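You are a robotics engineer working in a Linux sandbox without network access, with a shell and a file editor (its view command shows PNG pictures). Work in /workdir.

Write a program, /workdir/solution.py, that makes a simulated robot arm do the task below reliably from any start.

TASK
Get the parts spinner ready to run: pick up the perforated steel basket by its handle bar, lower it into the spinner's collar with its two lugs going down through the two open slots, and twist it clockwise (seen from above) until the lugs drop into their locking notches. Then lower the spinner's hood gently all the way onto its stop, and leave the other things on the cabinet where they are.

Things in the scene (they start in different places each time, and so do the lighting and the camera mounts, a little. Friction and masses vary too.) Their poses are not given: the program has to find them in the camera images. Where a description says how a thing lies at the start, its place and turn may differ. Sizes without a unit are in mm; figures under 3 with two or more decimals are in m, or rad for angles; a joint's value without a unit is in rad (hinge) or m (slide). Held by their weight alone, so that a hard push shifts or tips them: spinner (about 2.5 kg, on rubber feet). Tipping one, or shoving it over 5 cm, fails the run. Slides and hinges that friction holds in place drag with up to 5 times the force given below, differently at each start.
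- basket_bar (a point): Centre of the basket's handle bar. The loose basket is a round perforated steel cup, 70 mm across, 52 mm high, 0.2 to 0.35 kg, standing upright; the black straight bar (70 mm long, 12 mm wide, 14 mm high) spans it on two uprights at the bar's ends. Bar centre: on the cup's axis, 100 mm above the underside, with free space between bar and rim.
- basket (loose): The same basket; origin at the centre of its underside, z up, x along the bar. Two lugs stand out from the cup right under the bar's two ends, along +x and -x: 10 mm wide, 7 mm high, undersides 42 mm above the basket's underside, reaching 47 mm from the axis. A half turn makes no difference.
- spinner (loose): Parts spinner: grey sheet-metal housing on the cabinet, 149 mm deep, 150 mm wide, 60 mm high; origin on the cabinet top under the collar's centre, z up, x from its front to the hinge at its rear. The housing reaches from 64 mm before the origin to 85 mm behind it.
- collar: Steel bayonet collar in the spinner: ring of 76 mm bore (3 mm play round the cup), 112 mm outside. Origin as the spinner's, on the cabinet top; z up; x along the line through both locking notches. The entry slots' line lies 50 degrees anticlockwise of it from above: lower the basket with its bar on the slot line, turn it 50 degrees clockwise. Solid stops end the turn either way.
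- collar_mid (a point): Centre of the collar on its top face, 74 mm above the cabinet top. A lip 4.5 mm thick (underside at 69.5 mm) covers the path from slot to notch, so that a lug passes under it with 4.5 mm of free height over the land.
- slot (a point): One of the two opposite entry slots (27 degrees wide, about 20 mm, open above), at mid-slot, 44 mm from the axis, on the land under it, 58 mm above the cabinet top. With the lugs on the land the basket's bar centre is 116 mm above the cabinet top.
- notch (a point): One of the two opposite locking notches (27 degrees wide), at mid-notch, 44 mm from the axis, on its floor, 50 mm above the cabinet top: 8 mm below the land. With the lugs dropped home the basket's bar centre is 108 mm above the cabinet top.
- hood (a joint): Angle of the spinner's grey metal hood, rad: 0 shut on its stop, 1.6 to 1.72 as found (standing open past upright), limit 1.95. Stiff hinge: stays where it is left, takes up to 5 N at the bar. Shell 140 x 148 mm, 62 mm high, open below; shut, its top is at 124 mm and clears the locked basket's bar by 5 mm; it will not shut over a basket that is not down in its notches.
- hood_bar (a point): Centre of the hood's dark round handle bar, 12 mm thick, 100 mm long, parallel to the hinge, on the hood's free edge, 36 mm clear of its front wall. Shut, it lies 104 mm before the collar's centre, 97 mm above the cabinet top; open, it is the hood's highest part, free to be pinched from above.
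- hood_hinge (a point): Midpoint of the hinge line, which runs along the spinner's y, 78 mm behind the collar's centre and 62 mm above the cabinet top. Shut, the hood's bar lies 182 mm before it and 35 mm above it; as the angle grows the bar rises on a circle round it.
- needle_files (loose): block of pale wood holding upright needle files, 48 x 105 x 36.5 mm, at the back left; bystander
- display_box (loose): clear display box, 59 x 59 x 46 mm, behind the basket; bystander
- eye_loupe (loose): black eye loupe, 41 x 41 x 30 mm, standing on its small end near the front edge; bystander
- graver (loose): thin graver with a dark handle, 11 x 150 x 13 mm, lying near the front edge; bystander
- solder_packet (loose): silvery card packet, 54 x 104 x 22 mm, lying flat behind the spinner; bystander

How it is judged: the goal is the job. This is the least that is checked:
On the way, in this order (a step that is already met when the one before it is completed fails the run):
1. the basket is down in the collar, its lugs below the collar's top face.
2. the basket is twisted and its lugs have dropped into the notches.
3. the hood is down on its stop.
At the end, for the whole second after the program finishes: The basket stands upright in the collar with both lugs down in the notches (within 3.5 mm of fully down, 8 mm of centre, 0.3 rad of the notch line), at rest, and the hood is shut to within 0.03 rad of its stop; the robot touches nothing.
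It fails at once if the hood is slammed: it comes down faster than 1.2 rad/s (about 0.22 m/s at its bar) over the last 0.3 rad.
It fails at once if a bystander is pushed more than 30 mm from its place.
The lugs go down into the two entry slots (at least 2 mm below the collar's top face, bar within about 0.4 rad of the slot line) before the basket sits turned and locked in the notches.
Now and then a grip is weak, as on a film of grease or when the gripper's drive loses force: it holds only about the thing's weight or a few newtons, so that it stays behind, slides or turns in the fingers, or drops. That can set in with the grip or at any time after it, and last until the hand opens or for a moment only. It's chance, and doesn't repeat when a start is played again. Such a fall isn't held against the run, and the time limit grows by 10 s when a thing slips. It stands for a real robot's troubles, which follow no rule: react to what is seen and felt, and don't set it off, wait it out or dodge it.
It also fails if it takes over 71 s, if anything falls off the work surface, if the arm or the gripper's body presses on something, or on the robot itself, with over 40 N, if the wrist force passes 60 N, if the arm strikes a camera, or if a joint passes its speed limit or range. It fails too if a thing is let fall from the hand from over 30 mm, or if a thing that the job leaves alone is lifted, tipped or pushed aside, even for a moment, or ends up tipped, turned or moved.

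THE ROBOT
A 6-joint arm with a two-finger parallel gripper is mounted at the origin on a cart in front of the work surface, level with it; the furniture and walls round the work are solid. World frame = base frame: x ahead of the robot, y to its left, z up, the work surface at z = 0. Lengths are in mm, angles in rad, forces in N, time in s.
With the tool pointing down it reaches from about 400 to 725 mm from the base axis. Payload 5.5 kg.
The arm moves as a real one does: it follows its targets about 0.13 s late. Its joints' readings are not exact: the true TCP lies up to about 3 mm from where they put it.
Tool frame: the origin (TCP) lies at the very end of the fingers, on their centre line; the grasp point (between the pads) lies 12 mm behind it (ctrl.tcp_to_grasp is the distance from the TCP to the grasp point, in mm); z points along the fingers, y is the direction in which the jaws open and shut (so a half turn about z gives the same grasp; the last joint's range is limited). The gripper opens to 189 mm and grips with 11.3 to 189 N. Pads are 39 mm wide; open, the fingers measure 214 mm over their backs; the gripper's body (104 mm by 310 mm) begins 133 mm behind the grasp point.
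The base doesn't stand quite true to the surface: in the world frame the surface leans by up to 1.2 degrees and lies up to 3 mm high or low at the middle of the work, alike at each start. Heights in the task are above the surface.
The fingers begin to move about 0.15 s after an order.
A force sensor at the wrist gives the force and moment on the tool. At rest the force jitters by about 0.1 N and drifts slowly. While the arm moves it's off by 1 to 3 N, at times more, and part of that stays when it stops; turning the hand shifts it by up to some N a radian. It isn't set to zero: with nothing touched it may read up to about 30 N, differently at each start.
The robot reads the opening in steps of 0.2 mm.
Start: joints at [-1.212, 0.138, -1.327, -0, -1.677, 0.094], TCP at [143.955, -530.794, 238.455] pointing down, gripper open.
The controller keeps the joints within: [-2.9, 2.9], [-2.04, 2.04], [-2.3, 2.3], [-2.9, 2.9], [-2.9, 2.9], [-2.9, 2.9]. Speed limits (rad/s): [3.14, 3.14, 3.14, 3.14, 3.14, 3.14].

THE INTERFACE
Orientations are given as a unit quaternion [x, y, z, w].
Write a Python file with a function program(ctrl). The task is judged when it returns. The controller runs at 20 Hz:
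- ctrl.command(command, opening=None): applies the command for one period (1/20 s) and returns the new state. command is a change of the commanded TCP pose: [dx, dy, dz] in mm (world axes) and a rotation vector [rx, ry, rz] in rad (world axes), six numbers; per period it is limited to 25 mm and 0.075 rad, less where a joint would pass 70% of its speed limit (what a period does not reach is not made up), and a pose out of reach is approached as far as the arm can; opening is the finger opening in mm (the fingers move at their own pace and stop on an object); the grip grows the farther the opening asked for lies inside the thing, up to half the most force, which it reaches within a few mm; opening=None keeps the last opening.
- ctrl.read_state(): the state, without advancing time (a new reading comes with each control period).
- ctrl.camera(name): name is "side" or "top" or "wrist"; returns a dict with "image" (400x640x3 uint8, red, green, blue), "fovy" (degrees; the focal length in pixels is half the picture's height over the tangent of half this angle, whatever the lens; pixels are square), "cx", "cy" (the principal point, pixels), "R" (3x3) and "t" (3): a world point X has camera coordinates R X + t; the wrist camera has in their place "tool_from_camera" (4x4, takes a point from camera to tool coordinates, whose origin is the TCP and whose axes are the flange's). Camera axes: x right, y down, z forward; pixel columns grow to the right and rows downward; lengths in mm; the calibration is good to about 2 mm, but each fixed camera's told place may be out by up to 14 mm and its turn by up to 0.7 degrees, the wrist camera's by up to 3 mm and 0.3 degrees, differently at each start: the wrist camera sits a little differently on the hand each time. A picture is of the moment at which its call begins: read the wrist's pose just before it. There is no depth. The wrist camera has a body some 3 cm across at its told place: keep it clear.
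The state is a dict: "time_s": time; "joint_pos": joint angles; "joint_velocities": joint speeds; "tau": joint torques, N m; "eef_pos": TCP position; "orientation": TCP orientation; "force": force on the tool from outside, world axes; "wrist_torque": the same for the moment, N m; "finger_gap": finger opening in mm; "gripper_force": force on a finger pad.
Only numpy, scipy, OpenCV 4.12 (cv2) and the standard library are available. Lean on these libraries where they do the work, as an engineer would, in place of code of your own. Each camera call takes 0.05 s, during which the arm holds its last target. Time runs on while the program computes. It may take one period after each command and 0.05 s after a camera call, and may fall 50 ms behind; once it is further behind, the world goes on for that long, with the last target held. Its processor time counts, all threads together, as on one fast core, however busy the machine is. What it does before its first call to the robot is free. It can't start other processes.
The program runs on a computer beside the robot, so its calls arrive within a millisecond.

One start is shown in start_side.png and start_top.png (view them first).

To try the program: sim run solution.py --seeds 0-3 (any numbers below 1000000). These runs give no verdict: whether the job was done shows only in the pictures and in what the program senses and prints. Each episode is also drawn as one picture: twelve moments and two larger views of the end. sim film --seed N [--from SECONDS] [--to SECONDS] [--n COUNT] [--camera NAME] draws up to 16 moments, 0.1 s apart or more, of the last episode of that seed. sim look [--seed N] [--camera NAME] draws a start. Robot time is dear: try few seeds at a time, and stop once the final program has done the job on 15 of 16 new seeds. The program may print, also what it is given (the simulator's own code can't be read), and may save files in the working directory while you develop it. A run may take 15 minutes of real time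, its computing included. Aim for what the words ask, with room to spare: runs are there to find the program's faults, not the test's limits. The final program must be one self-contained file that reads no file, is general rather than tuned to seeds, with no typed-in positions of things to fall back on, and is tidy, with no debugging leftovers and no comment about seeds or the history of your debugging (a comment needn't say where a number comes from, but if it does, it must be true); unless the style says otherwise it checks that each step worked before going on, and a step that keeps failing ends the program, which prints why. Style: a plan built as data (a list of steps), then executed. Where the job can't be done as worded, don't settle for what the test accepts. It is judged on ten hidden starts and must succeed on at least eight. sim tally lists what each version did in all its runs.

```bash
cd /workdir; ls -la; sim --help; nproc; python3 -c "import sys,scipy,numpy;print(sys.version,scipy.__version__,numpy.__version__)"
```

View /workdir/start_side.png

View /workdir/start_top.png

```text
total 860
drwxr-xr-x  3 agent agent   4096 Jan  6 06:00 .
drwxr-xr-x 23 root  root    4096 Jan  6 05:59 ..
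drwxr-xr-x  2 agent agent   4096 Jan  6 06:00 pics
-rw-r--r--  1 agent agent 422688 Jan  1  1970 start_side.png
-rw-r--r--  1 agent agent 439450 Jan  1  1970 start_top.png
usage: sim [-h] {run,look,film,tally} ...

positional arguments:
  {run,look,film,tally}

options:
  -h, --help            show this help message and exit
4
3.13.15 (main, Aug  5 2026, 12:25:43) [GCC 15.3.0] 1.16.1 2.3.5
```

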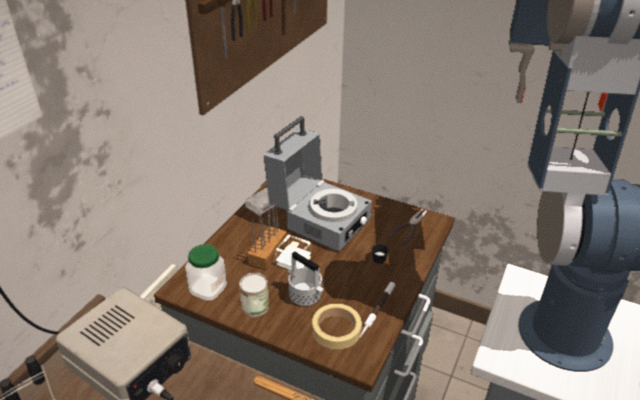

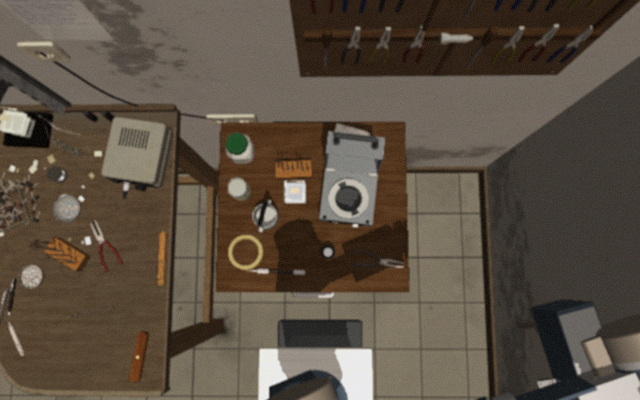

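```bash
cd /workdir; for c in run look film tally; do sim $c --help; done; ls pics; python3 -c "import cv2;print(cv2.__version__)"; python3 -c "import matplotlib"; python3 -c "import PIL"
```

```bash
cd /workdir; for s in 0 1 2; do sim look --seed $s --camera top; done; sim look --seed 0 --camera wrist; ls pics
```

```text
usage: sim run [-h] [--seeds SEEDS] [--film] program

positional arguments:
  program

options:
  -h, --help     show this help message and exit
  --seeds SEEDS
  --film
usage: sim look [-h] [--seed SEED] [--camera CAMERA]

options:
  -h, --help       show this help message and exit
  --seed SEED
  --camera CAMERA
usage: sim film [-h] [--seed SEED] [--from START] [--to STOP] [--n N]
                [--camera CAMERA]

options:
  -h, --help       show this help message and exit
  --seed SEED
  --from START
  --to STOP
  --n N
  --camera CAMERA
usage: sim tally [-h] [program]

positional arguments:
  program

options:
  -h, --help  show this help message and exit
4.12.0
Traceback (most recent call last):
  File "<string>", line 1, in <module>
    import matplotlib
ModuleNotFoundError: No module named 'matplotlib'
```

```text
picture: /workdir/pics/look_1.png
picture: /workdir/pics/look_2.png
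picture: /workdir/pics/look_3.png
picture: /workdir/pics/look_4.png
look_1.png
look_2.png
look_3.png
look_4.png
```

View /workdir/pics/look_1.png

View /workdir/pics/look_2.png

View /workdir/pics/look_3.png

View /workdir/pics/look_4.png

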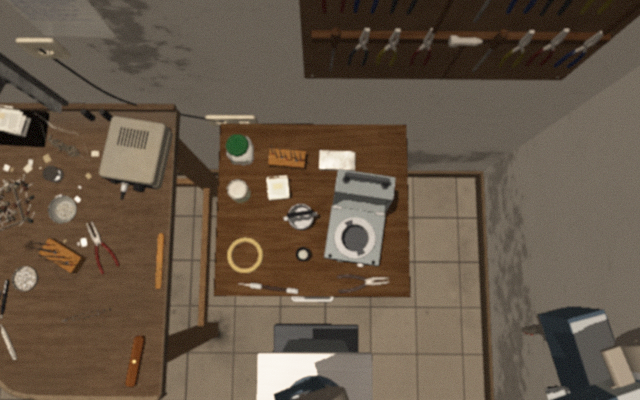

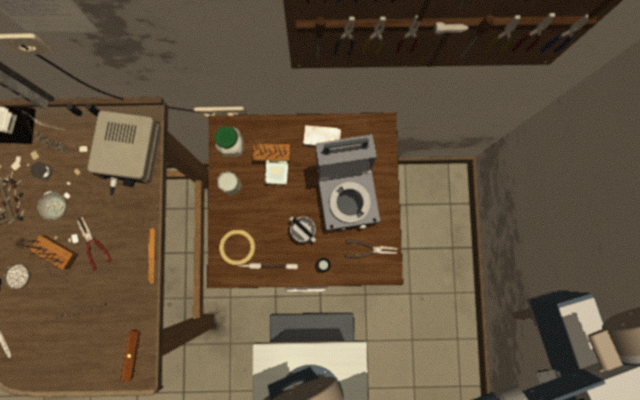

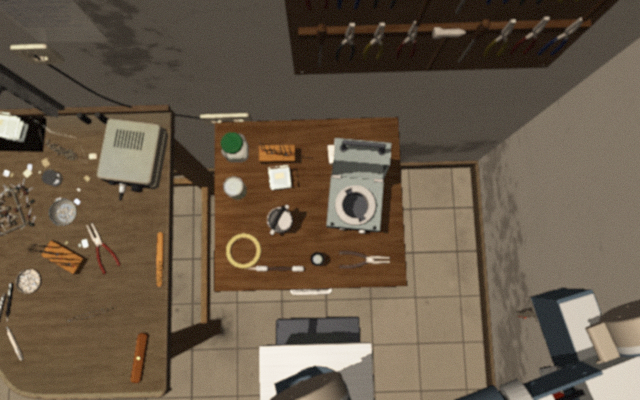

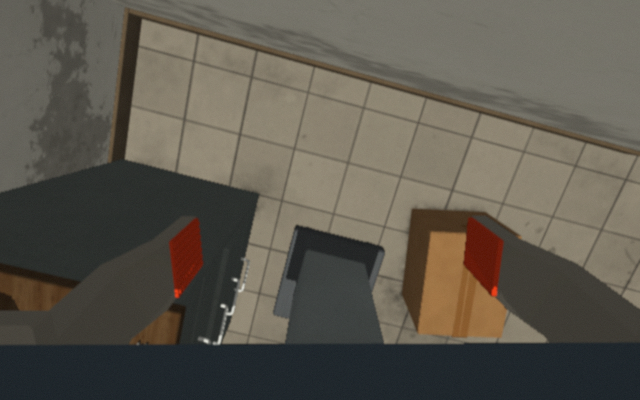

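```bash
cd /workdir; mkdir -p dev; cat > dev/p0.py <<'E'
import numpy as np, cv2, pickle
np.set_printoptions(precision=3,suppress=True)
def program(ctrl):
    print(ctrl.read_state(), ctrl.tcp_to_grasp, [a for a in dir(ctrl) if a[0]!='_'])
    d={}
    for n in ("side","top","wrist"):
        c=ctrl.camera(n); d[n]=c
        print(n,{k:v for k,v in c.items() if k!='image'})
        if 'R' in c: print('pos',-np.array(c['R']).T@np.array(c['t']))
    pickle.dump(d,open('dev/p0.pkl','wb'))
E
sim run dev/p0.py --seeds 0; ls dev
```

```text
seed 0: ran (1.45 s)
  peaks (forces smoothed over 0.04 s; joint_speed as a share of its limit): {'wrist_N': 0.05, 'joint_speed': 0.0}
  printed:
    {'time_s': 0.0, 'joint_pos': array([-1.212,  0.138, -1.328,  0.   , -1.677,  0.094]), 'joint_velocities': array([ 0.001, -0.001, -0.002, -0.   , -0.001,  0.   ]), 'tau': array([  0.412, -70.14 ,  44.254,  -2.531,  -0.018,   0.012]), 'eef_pos': array([ 143.945, -530.632,  238.035]), 'orientation': array([ 0.794, -0.608, -0.   , -0.   ]), 'force': array([  5.582,  10.614, -17.771]), 'wrist_torque': array([ 0.365, -0.017,  0.105]), 'gripper_force': 0.0, 'finger_gap': 188.46099999999998} 11.5 ['IKError', 'camera', 'command', 'read_state', 'tcp_to_grasp']
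    side {'fovy': 37.34791483299446, 'cx': 323.1111969945112, 'cy': 194.6955579878379, 'R': array([[-0.916, -0.402, -0.001],
           [-0.233,  0.534, -0.812],
           [ 0.327, -0.744, -0.583]]), 't': array([ 477.593,  261.409, 1212.742])}
    pos [101.749 954.209 919.948]
    top {'fovy': 43.24113029530319, 'cx': 319.1182964897712, 'cy': 200.92471976302096, 'R': array([[-0.003, -1.   ,  0.006],
           [-0.989,  0.002, -0.15 ],
           [ 0.15 , -0.006, -0.989]]), 't': array([  -8.318,  579.147, 1386.171])}
    pos [ 364.456   -0.78  1457.436]
    wrist {'fovy': 57.8060298560798, 'cx': 322.4845770917073, 'cy': 199.14536552242552, 'tool_from_camera': array([[  -0.001,   -0.967,   -0.255,   93.331],
           [   1.   ,   -0.001,   -0.001,   -7.654],
           [   0.001,   -0.255,    0.967, -245.244],
           [   0.   ,    0.   ,    0.   ,    1.   ]])}
1 run
p0.pkl
p0.py
```

```bash
cd /workdir; cat > dev/a.py <<'E'
import numpy as np, cv2, pickle
d=pickle.load(open('dev/p0.pkl','rb'))
c=d['top'];f=200/np.tan(np.radians(c['fovy']/2))
def bp(u,v,z):
    o=-c['R'].T@c['t'];r=c['R'].T@[(u-c['cx'])/f,(v-c['cy'])/f,1];return (o+r*(z-o[2])/r[2]).round()
for p in [(220,125,0),(407,125,0),(410,296,0),(215,296,0),(355,237,74),(301,216,100),(366,181,240),(237,146,100),(287,158,36)]: print(p,bp(*p))
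cv2.imwrite('dev/v.png',cv2.resize(c['image'][100:320,190:440,::-1],None,fx=4,fy=4,interpolation=cv2.INTER_CUBIC))
E
python3 dev/a.py; for s in 3 4 5 6 7 8 9 10 11 12 13 14; do sim look --seed $s --camera top >/dev/null; done
python3 -c "
import cv2,numpy as np
ims=[cv2.resize(cv2.imread(f'pics/look_{i}.png')[100:310,200:420],None,fx=2,fy=2,interpolation=cv2.INTER_CUBIC) for i in range(5,17)]
cv2.imwrite('dev/v2.png',np.vstack([np.hstack(ims[i:i+4]) for i in (0,4,8)]))"
```

View /workdir/dev/v2.png

```text
(220, 125, 0) [816. 285.   0.]
(407, 125, 0) [ 815. -274.    0.]
(410, 296, 0) [ 312. -268.    0.]
(215, 296, 0) [314. 286.   0.]
(355, 237, 74) [ 474. -108.   74.]
(301, 216, 100) [529.  40. 100.]
(366, 181, 240) [ 599. -124.  240.]
(237, 146, 100) [725. 217. 100.]
(287, 158, 36) [706.  82.  36.]
```

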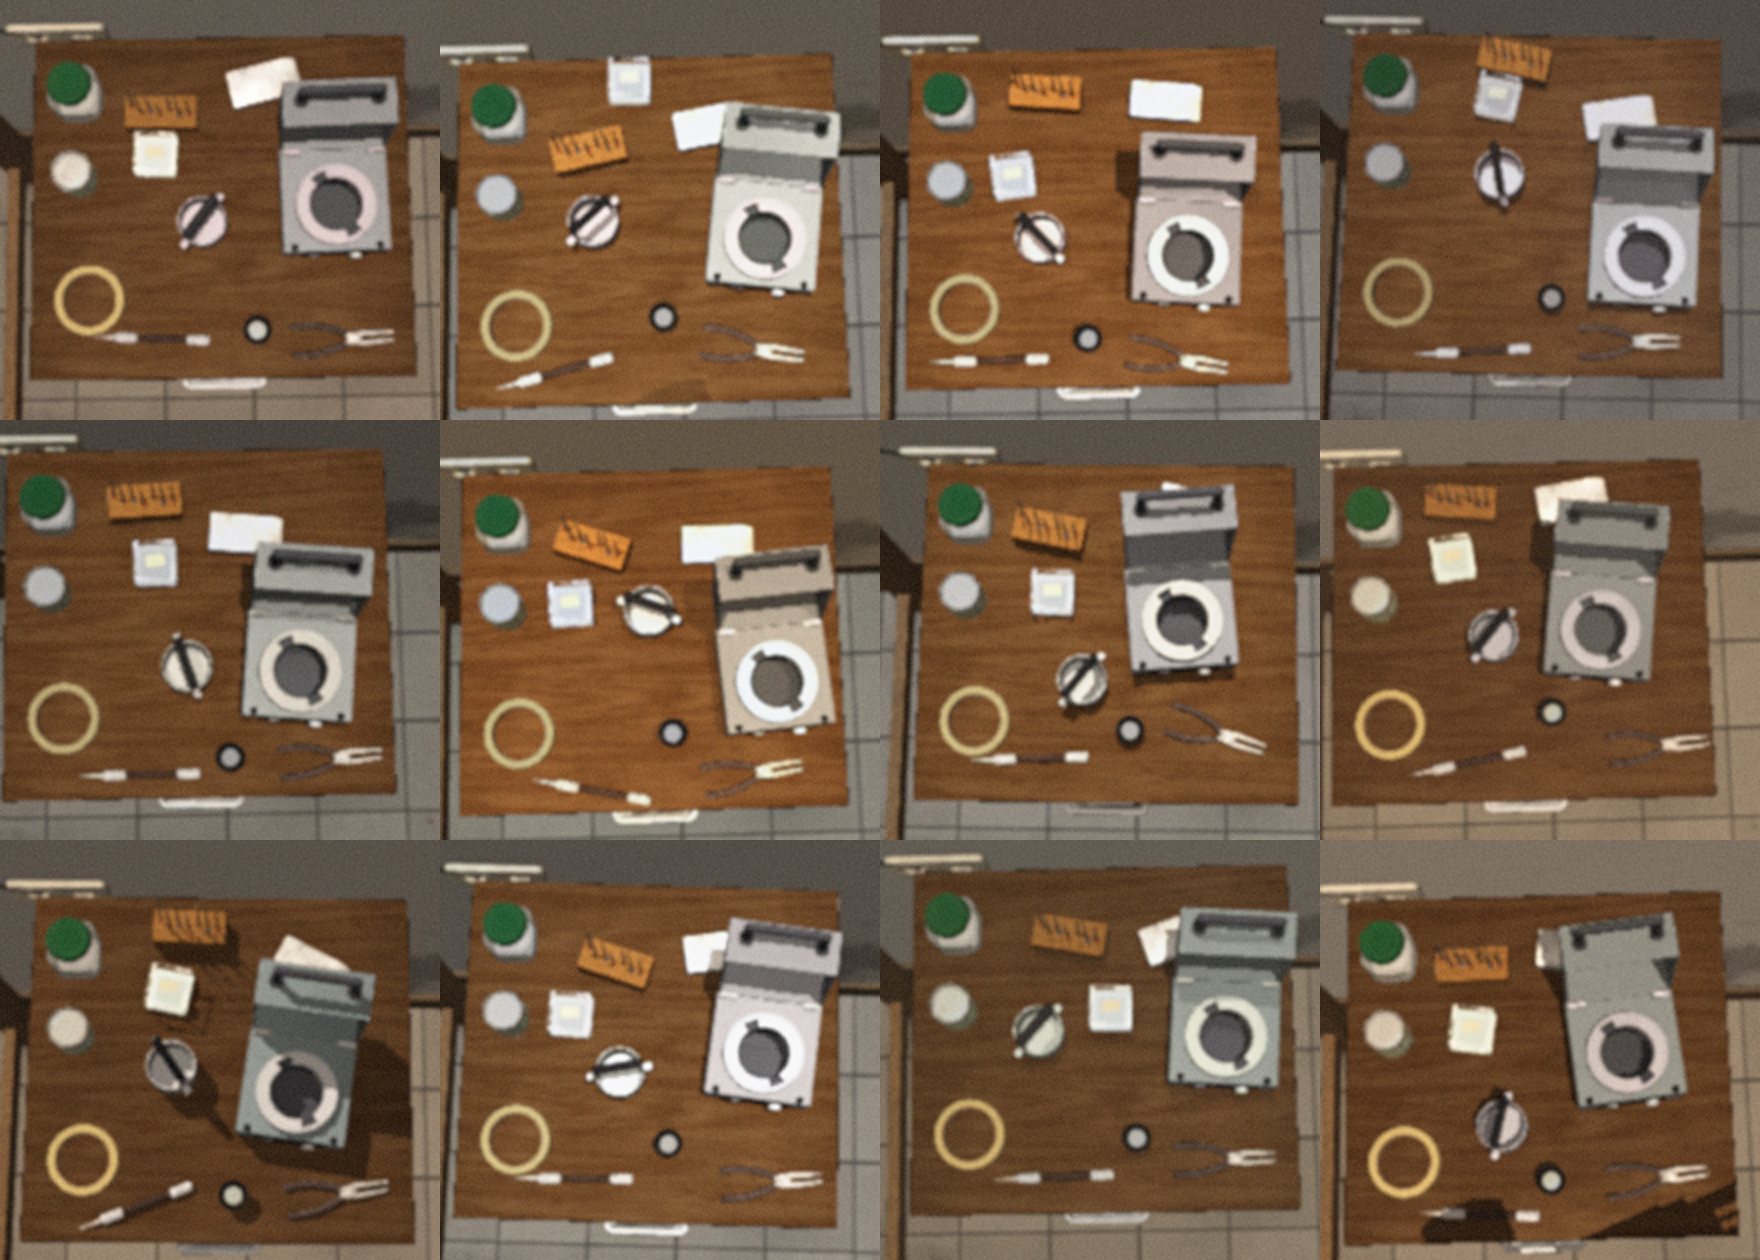

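```bash
cd /workdir; cat > dev/p1.py <<'E'
import numpy as np, cv2, pickle
from scipy.spatial.transform import Rotation as Rot
np.set_printoptions(precision=3,suppress=True)
def down(yaw,tilt=0): return Rot.from_euler('z',yaw)*Rot.from_euler('y',-tilt)*Rot.from_euler('x',np.pi)
def program(ctrl):
    s=ctrl.read_state(); P=[s['eef_pos'].copy(),Rot.from_quat(s['orientation'])]; log=[];shots=[]
    def step(p,R,o=None):
        s=ctrl.command(np.r_[p-P[0],(R*P[1].inv()).as_rotvec()],o);P[:]=[p,R];log.append((p,R.as_quat(),s));return s
    def move(p,R,v=250,w=0.9,o=None):
        p=np.array(p,float);p0,R0=P;rv=(R*R0.inv()).as_rotvec()
        n=int(20*1.5*max(np.linalg.norm(p-p0)/v,np.linalg.norm(rv)/w,0.3))
        for i in range(1,n+1):
            u=i/n;u=u*u*(3-2*u);step(p0+(p-p0)*u,Rot.from_rotvec(rv*u)*R0,o)
        for i in range(8): s=step(p,R,o)
        print(round(s['time_s'],2),p,s['eef_pos']-p,(Rot.from_quat(s['orientation'])*R.inv()).as_rotvec(),s['joint_pos'],s['force'],s['finger_gap'])
    def shot():
        s=ctrl.read_state();shots.append((s,ctrl.camera('wrist'),ctrl.camera('side'),ctrl.camera('top')))
    shot()
    move([380,-330,330],down(-0.7))
    move([500,-30,330],down(0));shot()
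    move([450,-108,300],down(0));shot()
    move([450,-108,170],down(0));shot()
    move([450,-108,170],down(0.5),o=60);shot()
    move([450,-108,300],down(0));
    move([529,40,300],down(0),o=100);shot()
    move([529,40,300],down(1.3),o=30);shot()
    move([529,40,300],down(0),o=0);shot()
    move([600,-120,300],down(0),o=60);shot()
    move([720,-120,300],down(0),o=60);shot()
    move([720,-120,300],down(0,0.35),o=60);shot()
    pickle.dump((log,shots),open('dev/p1.pkl','wb'))
E
sim run dev/p1.py --seeds 0
python3 -c "
import pickle,cv2,numpy as np
l,s=pickle.load(open('dev/p1.pkl','rb'))
ims=[x[1]['image'][...,::-1] for x in s[1:10]]
cv2.imwrite('dev/v.png',np.vstack([np.hstack(ims[i:i+3]) for i in (0,3,6)]))
ims=[x[2]['image'][...,::-1] for x in s[1:10]]
cv2.imwrite('dev/v2.png',np.vstack([np.hstack(ims[i:i+3]) for i in (0,3,6)]))"
```

View /workdir/dev/v.png

View /workdir/dev/v2.png

```text
seed 0: ran (22.05 s)
  peaks (forces smoothed over 0.04 s; joint_speed as a share of its limit): {'wrist_N': 3.93, 'joint_speed': 0.69}
  printed:
    2.45 [ 380. -330.  330.] [-0.135 -0.111  0.296] [-0.    -0.001 -0.   ] [-0.613  0.058 -1.225  0.    -1.858  0.087] [  0.549  10.52  -18.17 ] 188.46099999999998
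    4.75 [500. -30. 330.] [-0.233 -0.225  0.377] [ 0. -0. -0.] [ 0.042  0.051 -1.232  0.    -1.858  0.043] [ -2.922   6.181 -17.493] 188.46099999999998
    5.85 [ 450. -108.  300.] [0.433 0.228 0.728] [-0.    -0.001  0.001] [-0.124 -0.072 -1.415  0.    -1.797 -0.125] [ -2.761   6.508 -18.136] 188.46099999999998
    7.15 [ 450. -108.  170.] [ 0.1   -0.146  0.559] [-0.    -0.001  0.   ] [-0.125 -0.106 -1.71   0.    -1.537 -0.125] [ -3.124   6.641 -17.898] 188.46099999999998
    8.5 [ 450. -108.  170.] [-0.028 -0.386  0.437] [ 0.    -0.001 -0.   ] [-0.125 -0.106 -1.71   0.    -1.537 -0.625] [ -3.61    2.786 -17.65 ] 60.021
    9.85 [ 450. -108.  300.] [-0.392 -0.34  -0.191] [ 0.    -0.001  0.   ] [-0.125 -0.074 -1.419  0.    -1.796 -0.125] [ -2.665   6.246 -17.53 ] 60.021
    11.25 [529.  40. 300.] [-0.035 -0.243  0.525] [ 0.    -0.001 -0.   ] [ 0.172  0.111 -1.23   0.    -1.799  0.172] [ -2.961   6.301 -18.351] 100.035
    13.95 [529.  40. 300.] [ 0.071 -0.051  0.563] [ 0. -0.  0.] [ 0.172  0.112 -1.229  0.    -1.8   -1.128] [ -1.103  -2.633 -17.935] 29.886999999999997
    16.65 [529.  40. 300.] [ 0.072 -0.051  0.563] [ 0. -0.  0.] [ 0.172  0.112 -1.229  0.    -1.8    0.172] [ -3.049   6.555 -17.815] 0.494
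    18.25 [ 600. -120.  300.] [0.097 0.073 0.56 ] [-0.    -0.001  0.   ] [-0.113  0.351 -0.947  0.    -1.841 -0.113] [ -2.767   6.504 -17.577] 60.021
    19.5 [ 720. -120.  300.] [-2.306 -1.996  0.718] [-0.    -0.002 -0.001] [-0.098  0.977 -0.009  0.    -2.153 -0.096] [ -2.888   6.697 -17.739] 60.021
    20.6 [ 720. -120.  300.] [ 2.078 -0.019  3.197] [-0.002  0.076  0.001] [-0.114  0.32  -1.015  0.029 -1.535 -0.112] [ -1.774   6.418 -19.89 ] 60.021
seed 0 drawn, picture: /workdir/pics/film_2_0.png
1 run
```

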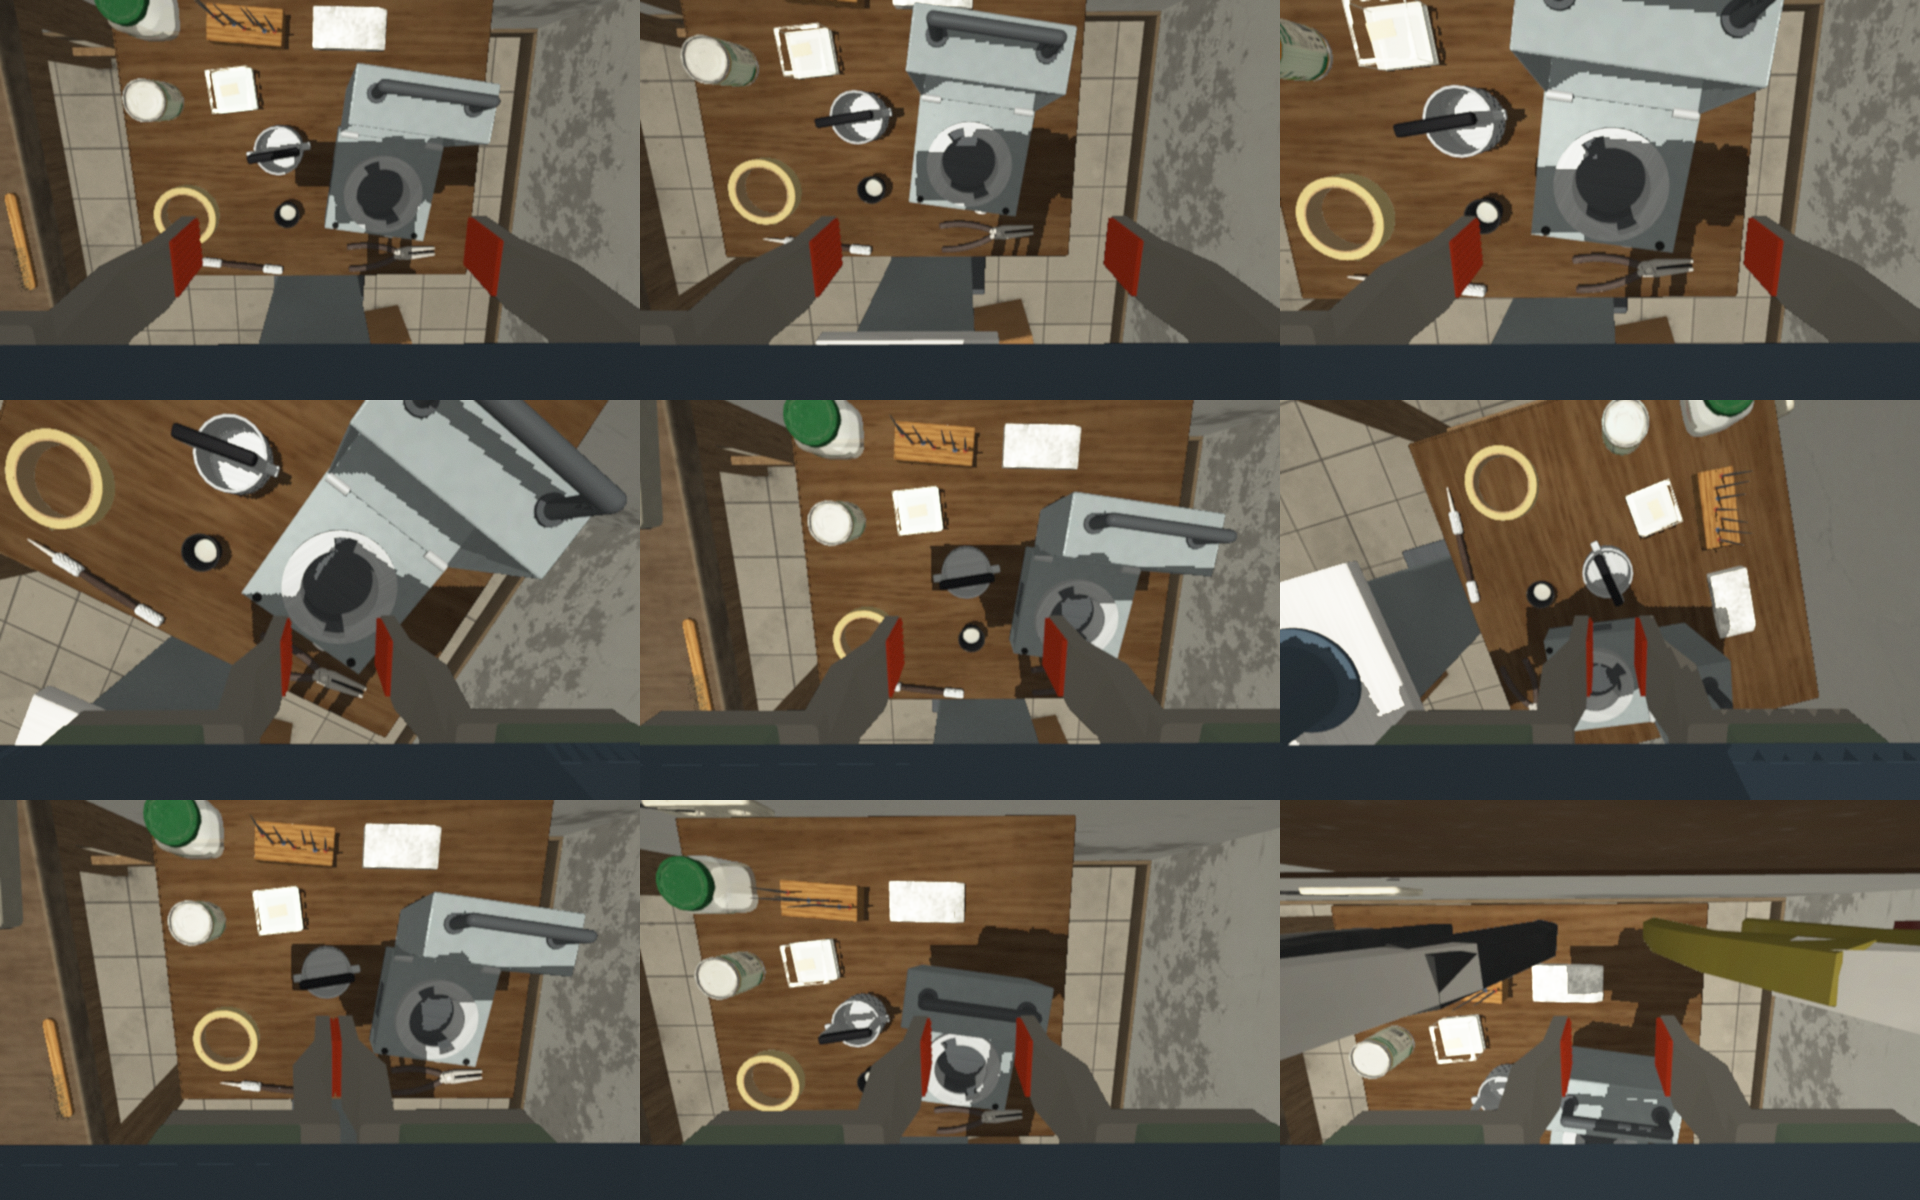

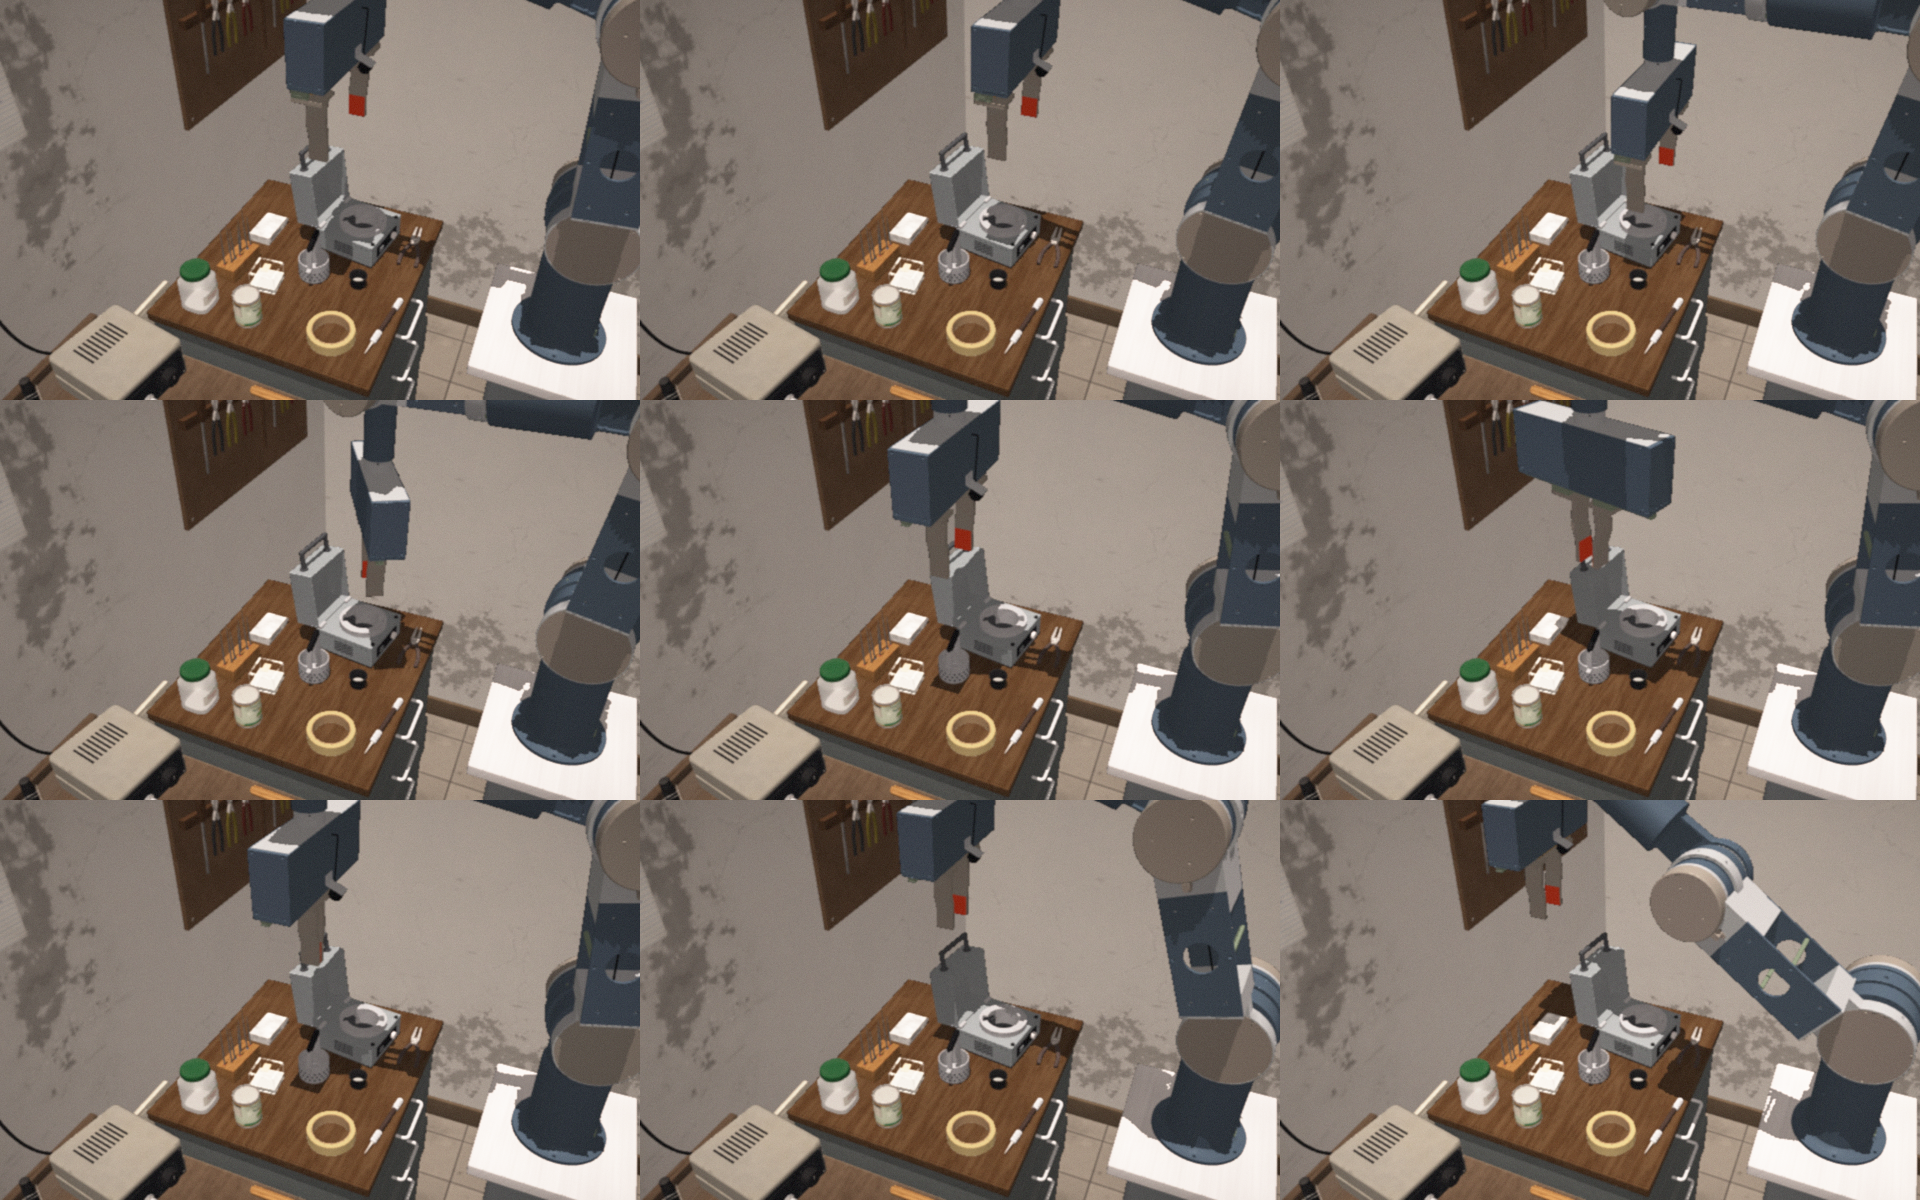

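```bash
cd /workdir; python3 -c "
import pickle,cv2,numpy as np
l,s=pickle.load(open('dev/p1.pkl','rb'))
def crop(i,u,v,h=80):
    im=s[i][1]['image'][v-h:v+h,u-h:u+h,::-1]
    im=(255*(im/255.)**0.7).astype(np.uint8)
    return cv2.resize(im,(600,600),interpolation=cv2.INTER_CUBIC)
ims=[crop(2,330,165),crop(3,330,180),crop(4,338,182),crop(3,180,120),crop(4,225,80),crop(5,326,172,50)]
cv2.imwrite('dev/v.png',np.vstack([np.hstack(ims[i:i+3]) for i in (0,3)]))
"
```

View /workdir/dev/v.png

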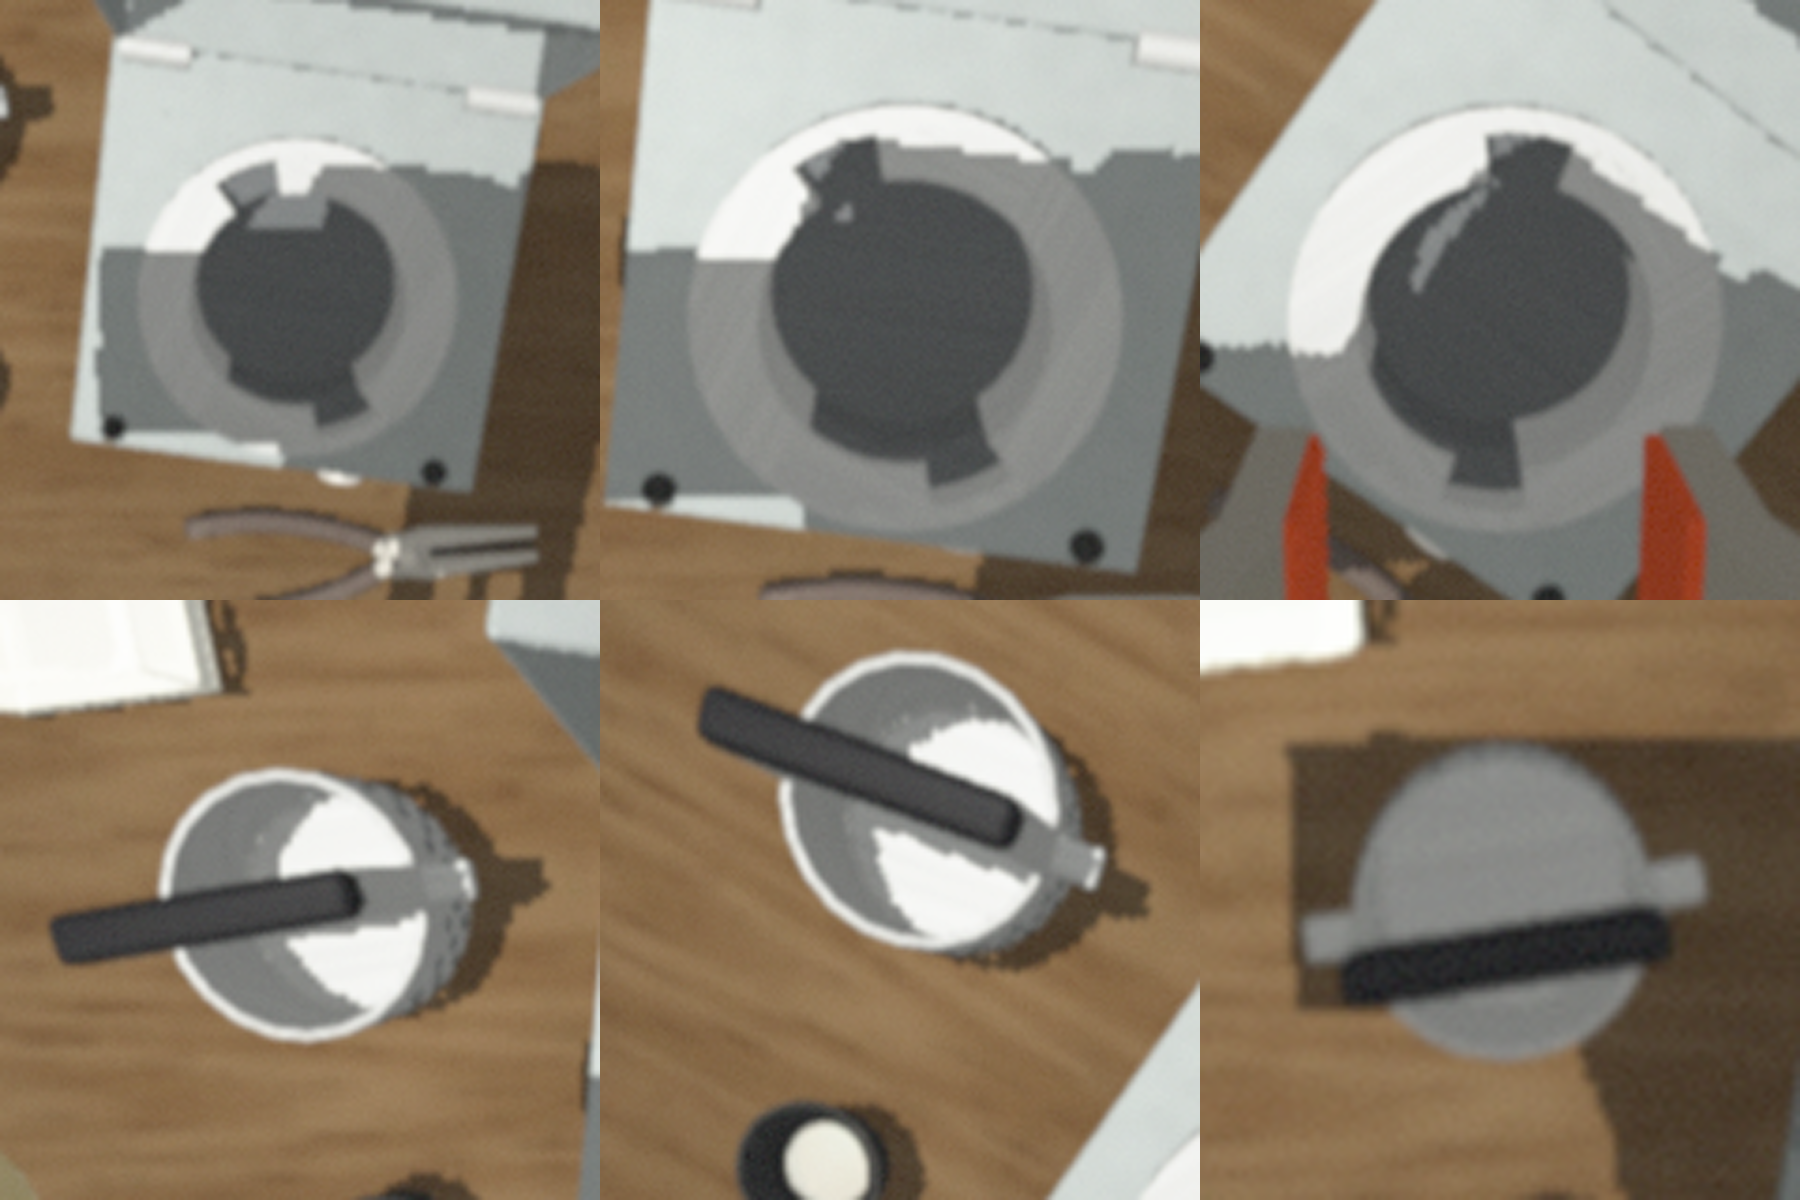

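```bash
cd /workdir; cat > dev/a.py <<'E'
import numpy as np, cv2, pickle
from scipy.spatial.transform import Rotation as Rot
from scipy.optimize import least_squares
np.set_printoptions(precision=2,suppress=True)
l,S=pickle.load(open('dev/p1.pkl','rb'))
def cam(i):
    s,c=S[i][:2];T=np.eye(4);T[:3,:3]=Rot.from_quat(s['orientation']).as_matrix();T[:3,3]=s['eef_pos'];T=T@c['tool_from_camera']
    f=200/np.tan(np.radians(c['fovy']/2));K=np.array([[f,0,c['cx']],[0,f,c['cy']],[0,0,1]])
    return K@np.linalg.inv(T)[:3],c['image']
def ortho(i,cx,cy,z,h=100,n=800):
    P,im=cam(i);k=2*h/n
    A=np.array([[0,-k,cx+h],[-k,0,cy+h],[0,0,z],[0,0,1]])
    o=cv2.warpPerspective(im[...,::-1],P@A,(n,n),flags=cv2.INTER_CUBIC|cv2.WARP_INVERSE_MAP)
    return (255*(o/255.)**.7).astype(np.uint8)
cv2.imwrite('dev/v.png',np.vstack([np.hstack([ortho(3,480,-105,74),ortho(3,480,-105,60)]),np.hstack([ortho(4,480,-105,74),ortho(2,600,-120,202)])]))
q=np.array([x[2]['joint_pos'] for x in l]);p=np.array([x[2]['eef_pos'] for x in l])
def fk(a,q):
    h,l1,l2,l3,d,e,e2=a
    t1=q[:,1];t2=t1-q[:,2];t3=t2-q[:,4]
    r=l1*np.sin(t1)+l2*np.sin(t2)+l3*np.sin(t3)+e+e2*np.cos(t2);z=h+l1*np.cos(t1)+l2*np.cos(t2)+l3*np.cos(t3)-e2*np.sin(t2)
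    return np.c_[r*np.cos(q[:,0])-d*np.sin(q[:,0]),r*np.sin(q[:,0])+d*np.cos(q[:,0]),z]
m=abs(q[:,3])<.002
r=least_squares(lambda a:(fk(a,q[m])-p[m]).ravel(),[300,400,400,400,0,0,0]);print(r.x,abs(r.fun).max())
for x in l[60:100]: print(x[0],x[2]['eef_pos'],x[2]['force'])
E
python3 dev/a.py
```

View /workdir/dev/v.png

```text
[293.46 372.49 499.35 476.71 -51.33   0.     0.01] 0.31387337544752825
[ 421.33 -226.67  330.  ] [ 411.89 -252.91  331.55] [ -1.13   8.1  -18.06]
[ 425.91 -215.23  330.  ] [ 416.16 -242.29  331.56] [ -0.43   8.39 -17.21]
[ 430.56 -203.6   330.  ] [ 420.56 -231.31  331.57] [ -0.53   8.06 -18.51]
[ 435.27 -191.83  330.  ] [ 425.09 -220.05  331.58] [ -1.49   6.86 -17.56]
[ 440. -180.  330.] [ 429.69 -208.56  331.58] [ -2.01   7.82 -17.1 ]
[ 444.73 -168.17  330.  ] [ 434.36 -196.9   331.59] [ -1.78   8.69 -16.38]
[ 449.44 -156.4   330.  ] [ 439.05 -185.15  331.58] [ -0.21   9.32 -19.18]
[ 454.09 -144.77  330.  ] [ 443.74 -173.36  331.58] [ -0.07   7.07 -19.23]
[ 458.67 -133.33  330.  ] [ 448.17 -161.55  331.57] [ -2.32   8.62 -19.83]
[ 463.14 -122.16  330.  ] [ 452.24 -149.79  331.58] [ -2.26   8.36 -18.9 ]
[ 467.48 -111.31  330.  ] [ 455.96 -138.16  331.27] [ -1.87   7.6  -16.44]
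[ 471.66 -100.86  330.  ] [ 459.35 -126.77  330.17] [ -2.78   8.35 -19.6 ]
[475.66 -90.86 330.  ] [ 463.03 -115.8   329.36] [ -1.33   7.59 -17.62]
[479.44 -81.39 330.  ] [ 466.98 -105.26  329.11] [ -0.8    7.8  -17.63]
[482.99 -72.51 330.  ] [470.92 -95.16 329.05] [ -1.72   7.35 -19.41]
[486.28 -64.29 330.  ] [474.71 -85.57 329.04] [ -2.11   8.75 -18.52]
[489.28 -56.79 330.  ] [478.32 -76.53 329.04] [ -3.45   8.88 -18.19]
[491.97 -50.08 330.  ] [481.69 -68.11 329.04] [ -1.92   7.83 -17.63]
[494.31 -44.21 330.  ] [484.79 -60.37 329.04] [ -1.8    7.09 -17.78]
[496.29 -39.27 330.  ] [487.71 -53.39 329.1 ] [ -2.28   7.09 -18.46]
[497.87 -35.31 330.  ] [490.55 -47.26 329.31] [ -1.53   7.   -16.97]
[499.04 -32.41 330.  ] [493.1  -42.02 329.54] [ -1.99   6.93 -17.08]
[499.76 -30.61 330.  ] [495.24 -37.75 329.73] [ -1.89   7.56 -17.59]
[500. -30. 330.] [496.92 -34.49 329.88] [ -2.3    7.19 -18.76]
[500. -30. 330.] [498.08 -32.31 329.99] [ -3.09   7.97 -17.98]
[500. -30. 330.] [498.8  -31.1  330.09] [ -2.2    7.61 -18.39]
[500. -30. 330.] [499.22 -30.54 330.17] [ -2.43   6.85 -17.79]
[500. -30. 330.] [499.45 -30.31 330.25] [ -2.49   6.87 -17.7 ]
[500. -30. 330.] [499.59 -30.24 330.3 ] [ -2.62   6.63 -17.76]
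[500. -30. 330.] [499.67 -30.23 330.34] [ -2.74   6.55 -17.81]
[500. -30. 330.] [499.73 -30.23 330.36] [ -3.05   6.51 -17.65]
[500. -30. 330.] [499.77 -30.22 330.38] [ -2.92   6.18 -17.49]
[498.84 -31.82 329.3 ] [499.83 -30.22 330.4 ] [ -2.88   6.51 -17.91]
[495.64 -36.8  327.39] [499.83 -30.22 330.4 ] [ -2.95   7.1  -17.8 ]
[490.87 -44.24 324.52] [499.44 -31.45 330.56] [ -0.95   9.37 -16.09]
[484.97 -53.44 320.98] [497.43 -35.25 329.55] [ -2.     9.84 -17.19]
[478.4  -63.7  317.04] [493.67 -41.48 327.21] [ -3.72   8.02 -18.65]
[471.6  -74.3  312.96] [488.63 -49.54 324.21] [ -1.68   6.55 -18.55]
[465.03 -84.56 309.02] [482.8  -58.86 320.79] [ -2.43   4.72 -16.91]
[459.13 -93.76 305.48] [476.56 -68.8  317.13] [ -1.79   5.64 -18.67]
```

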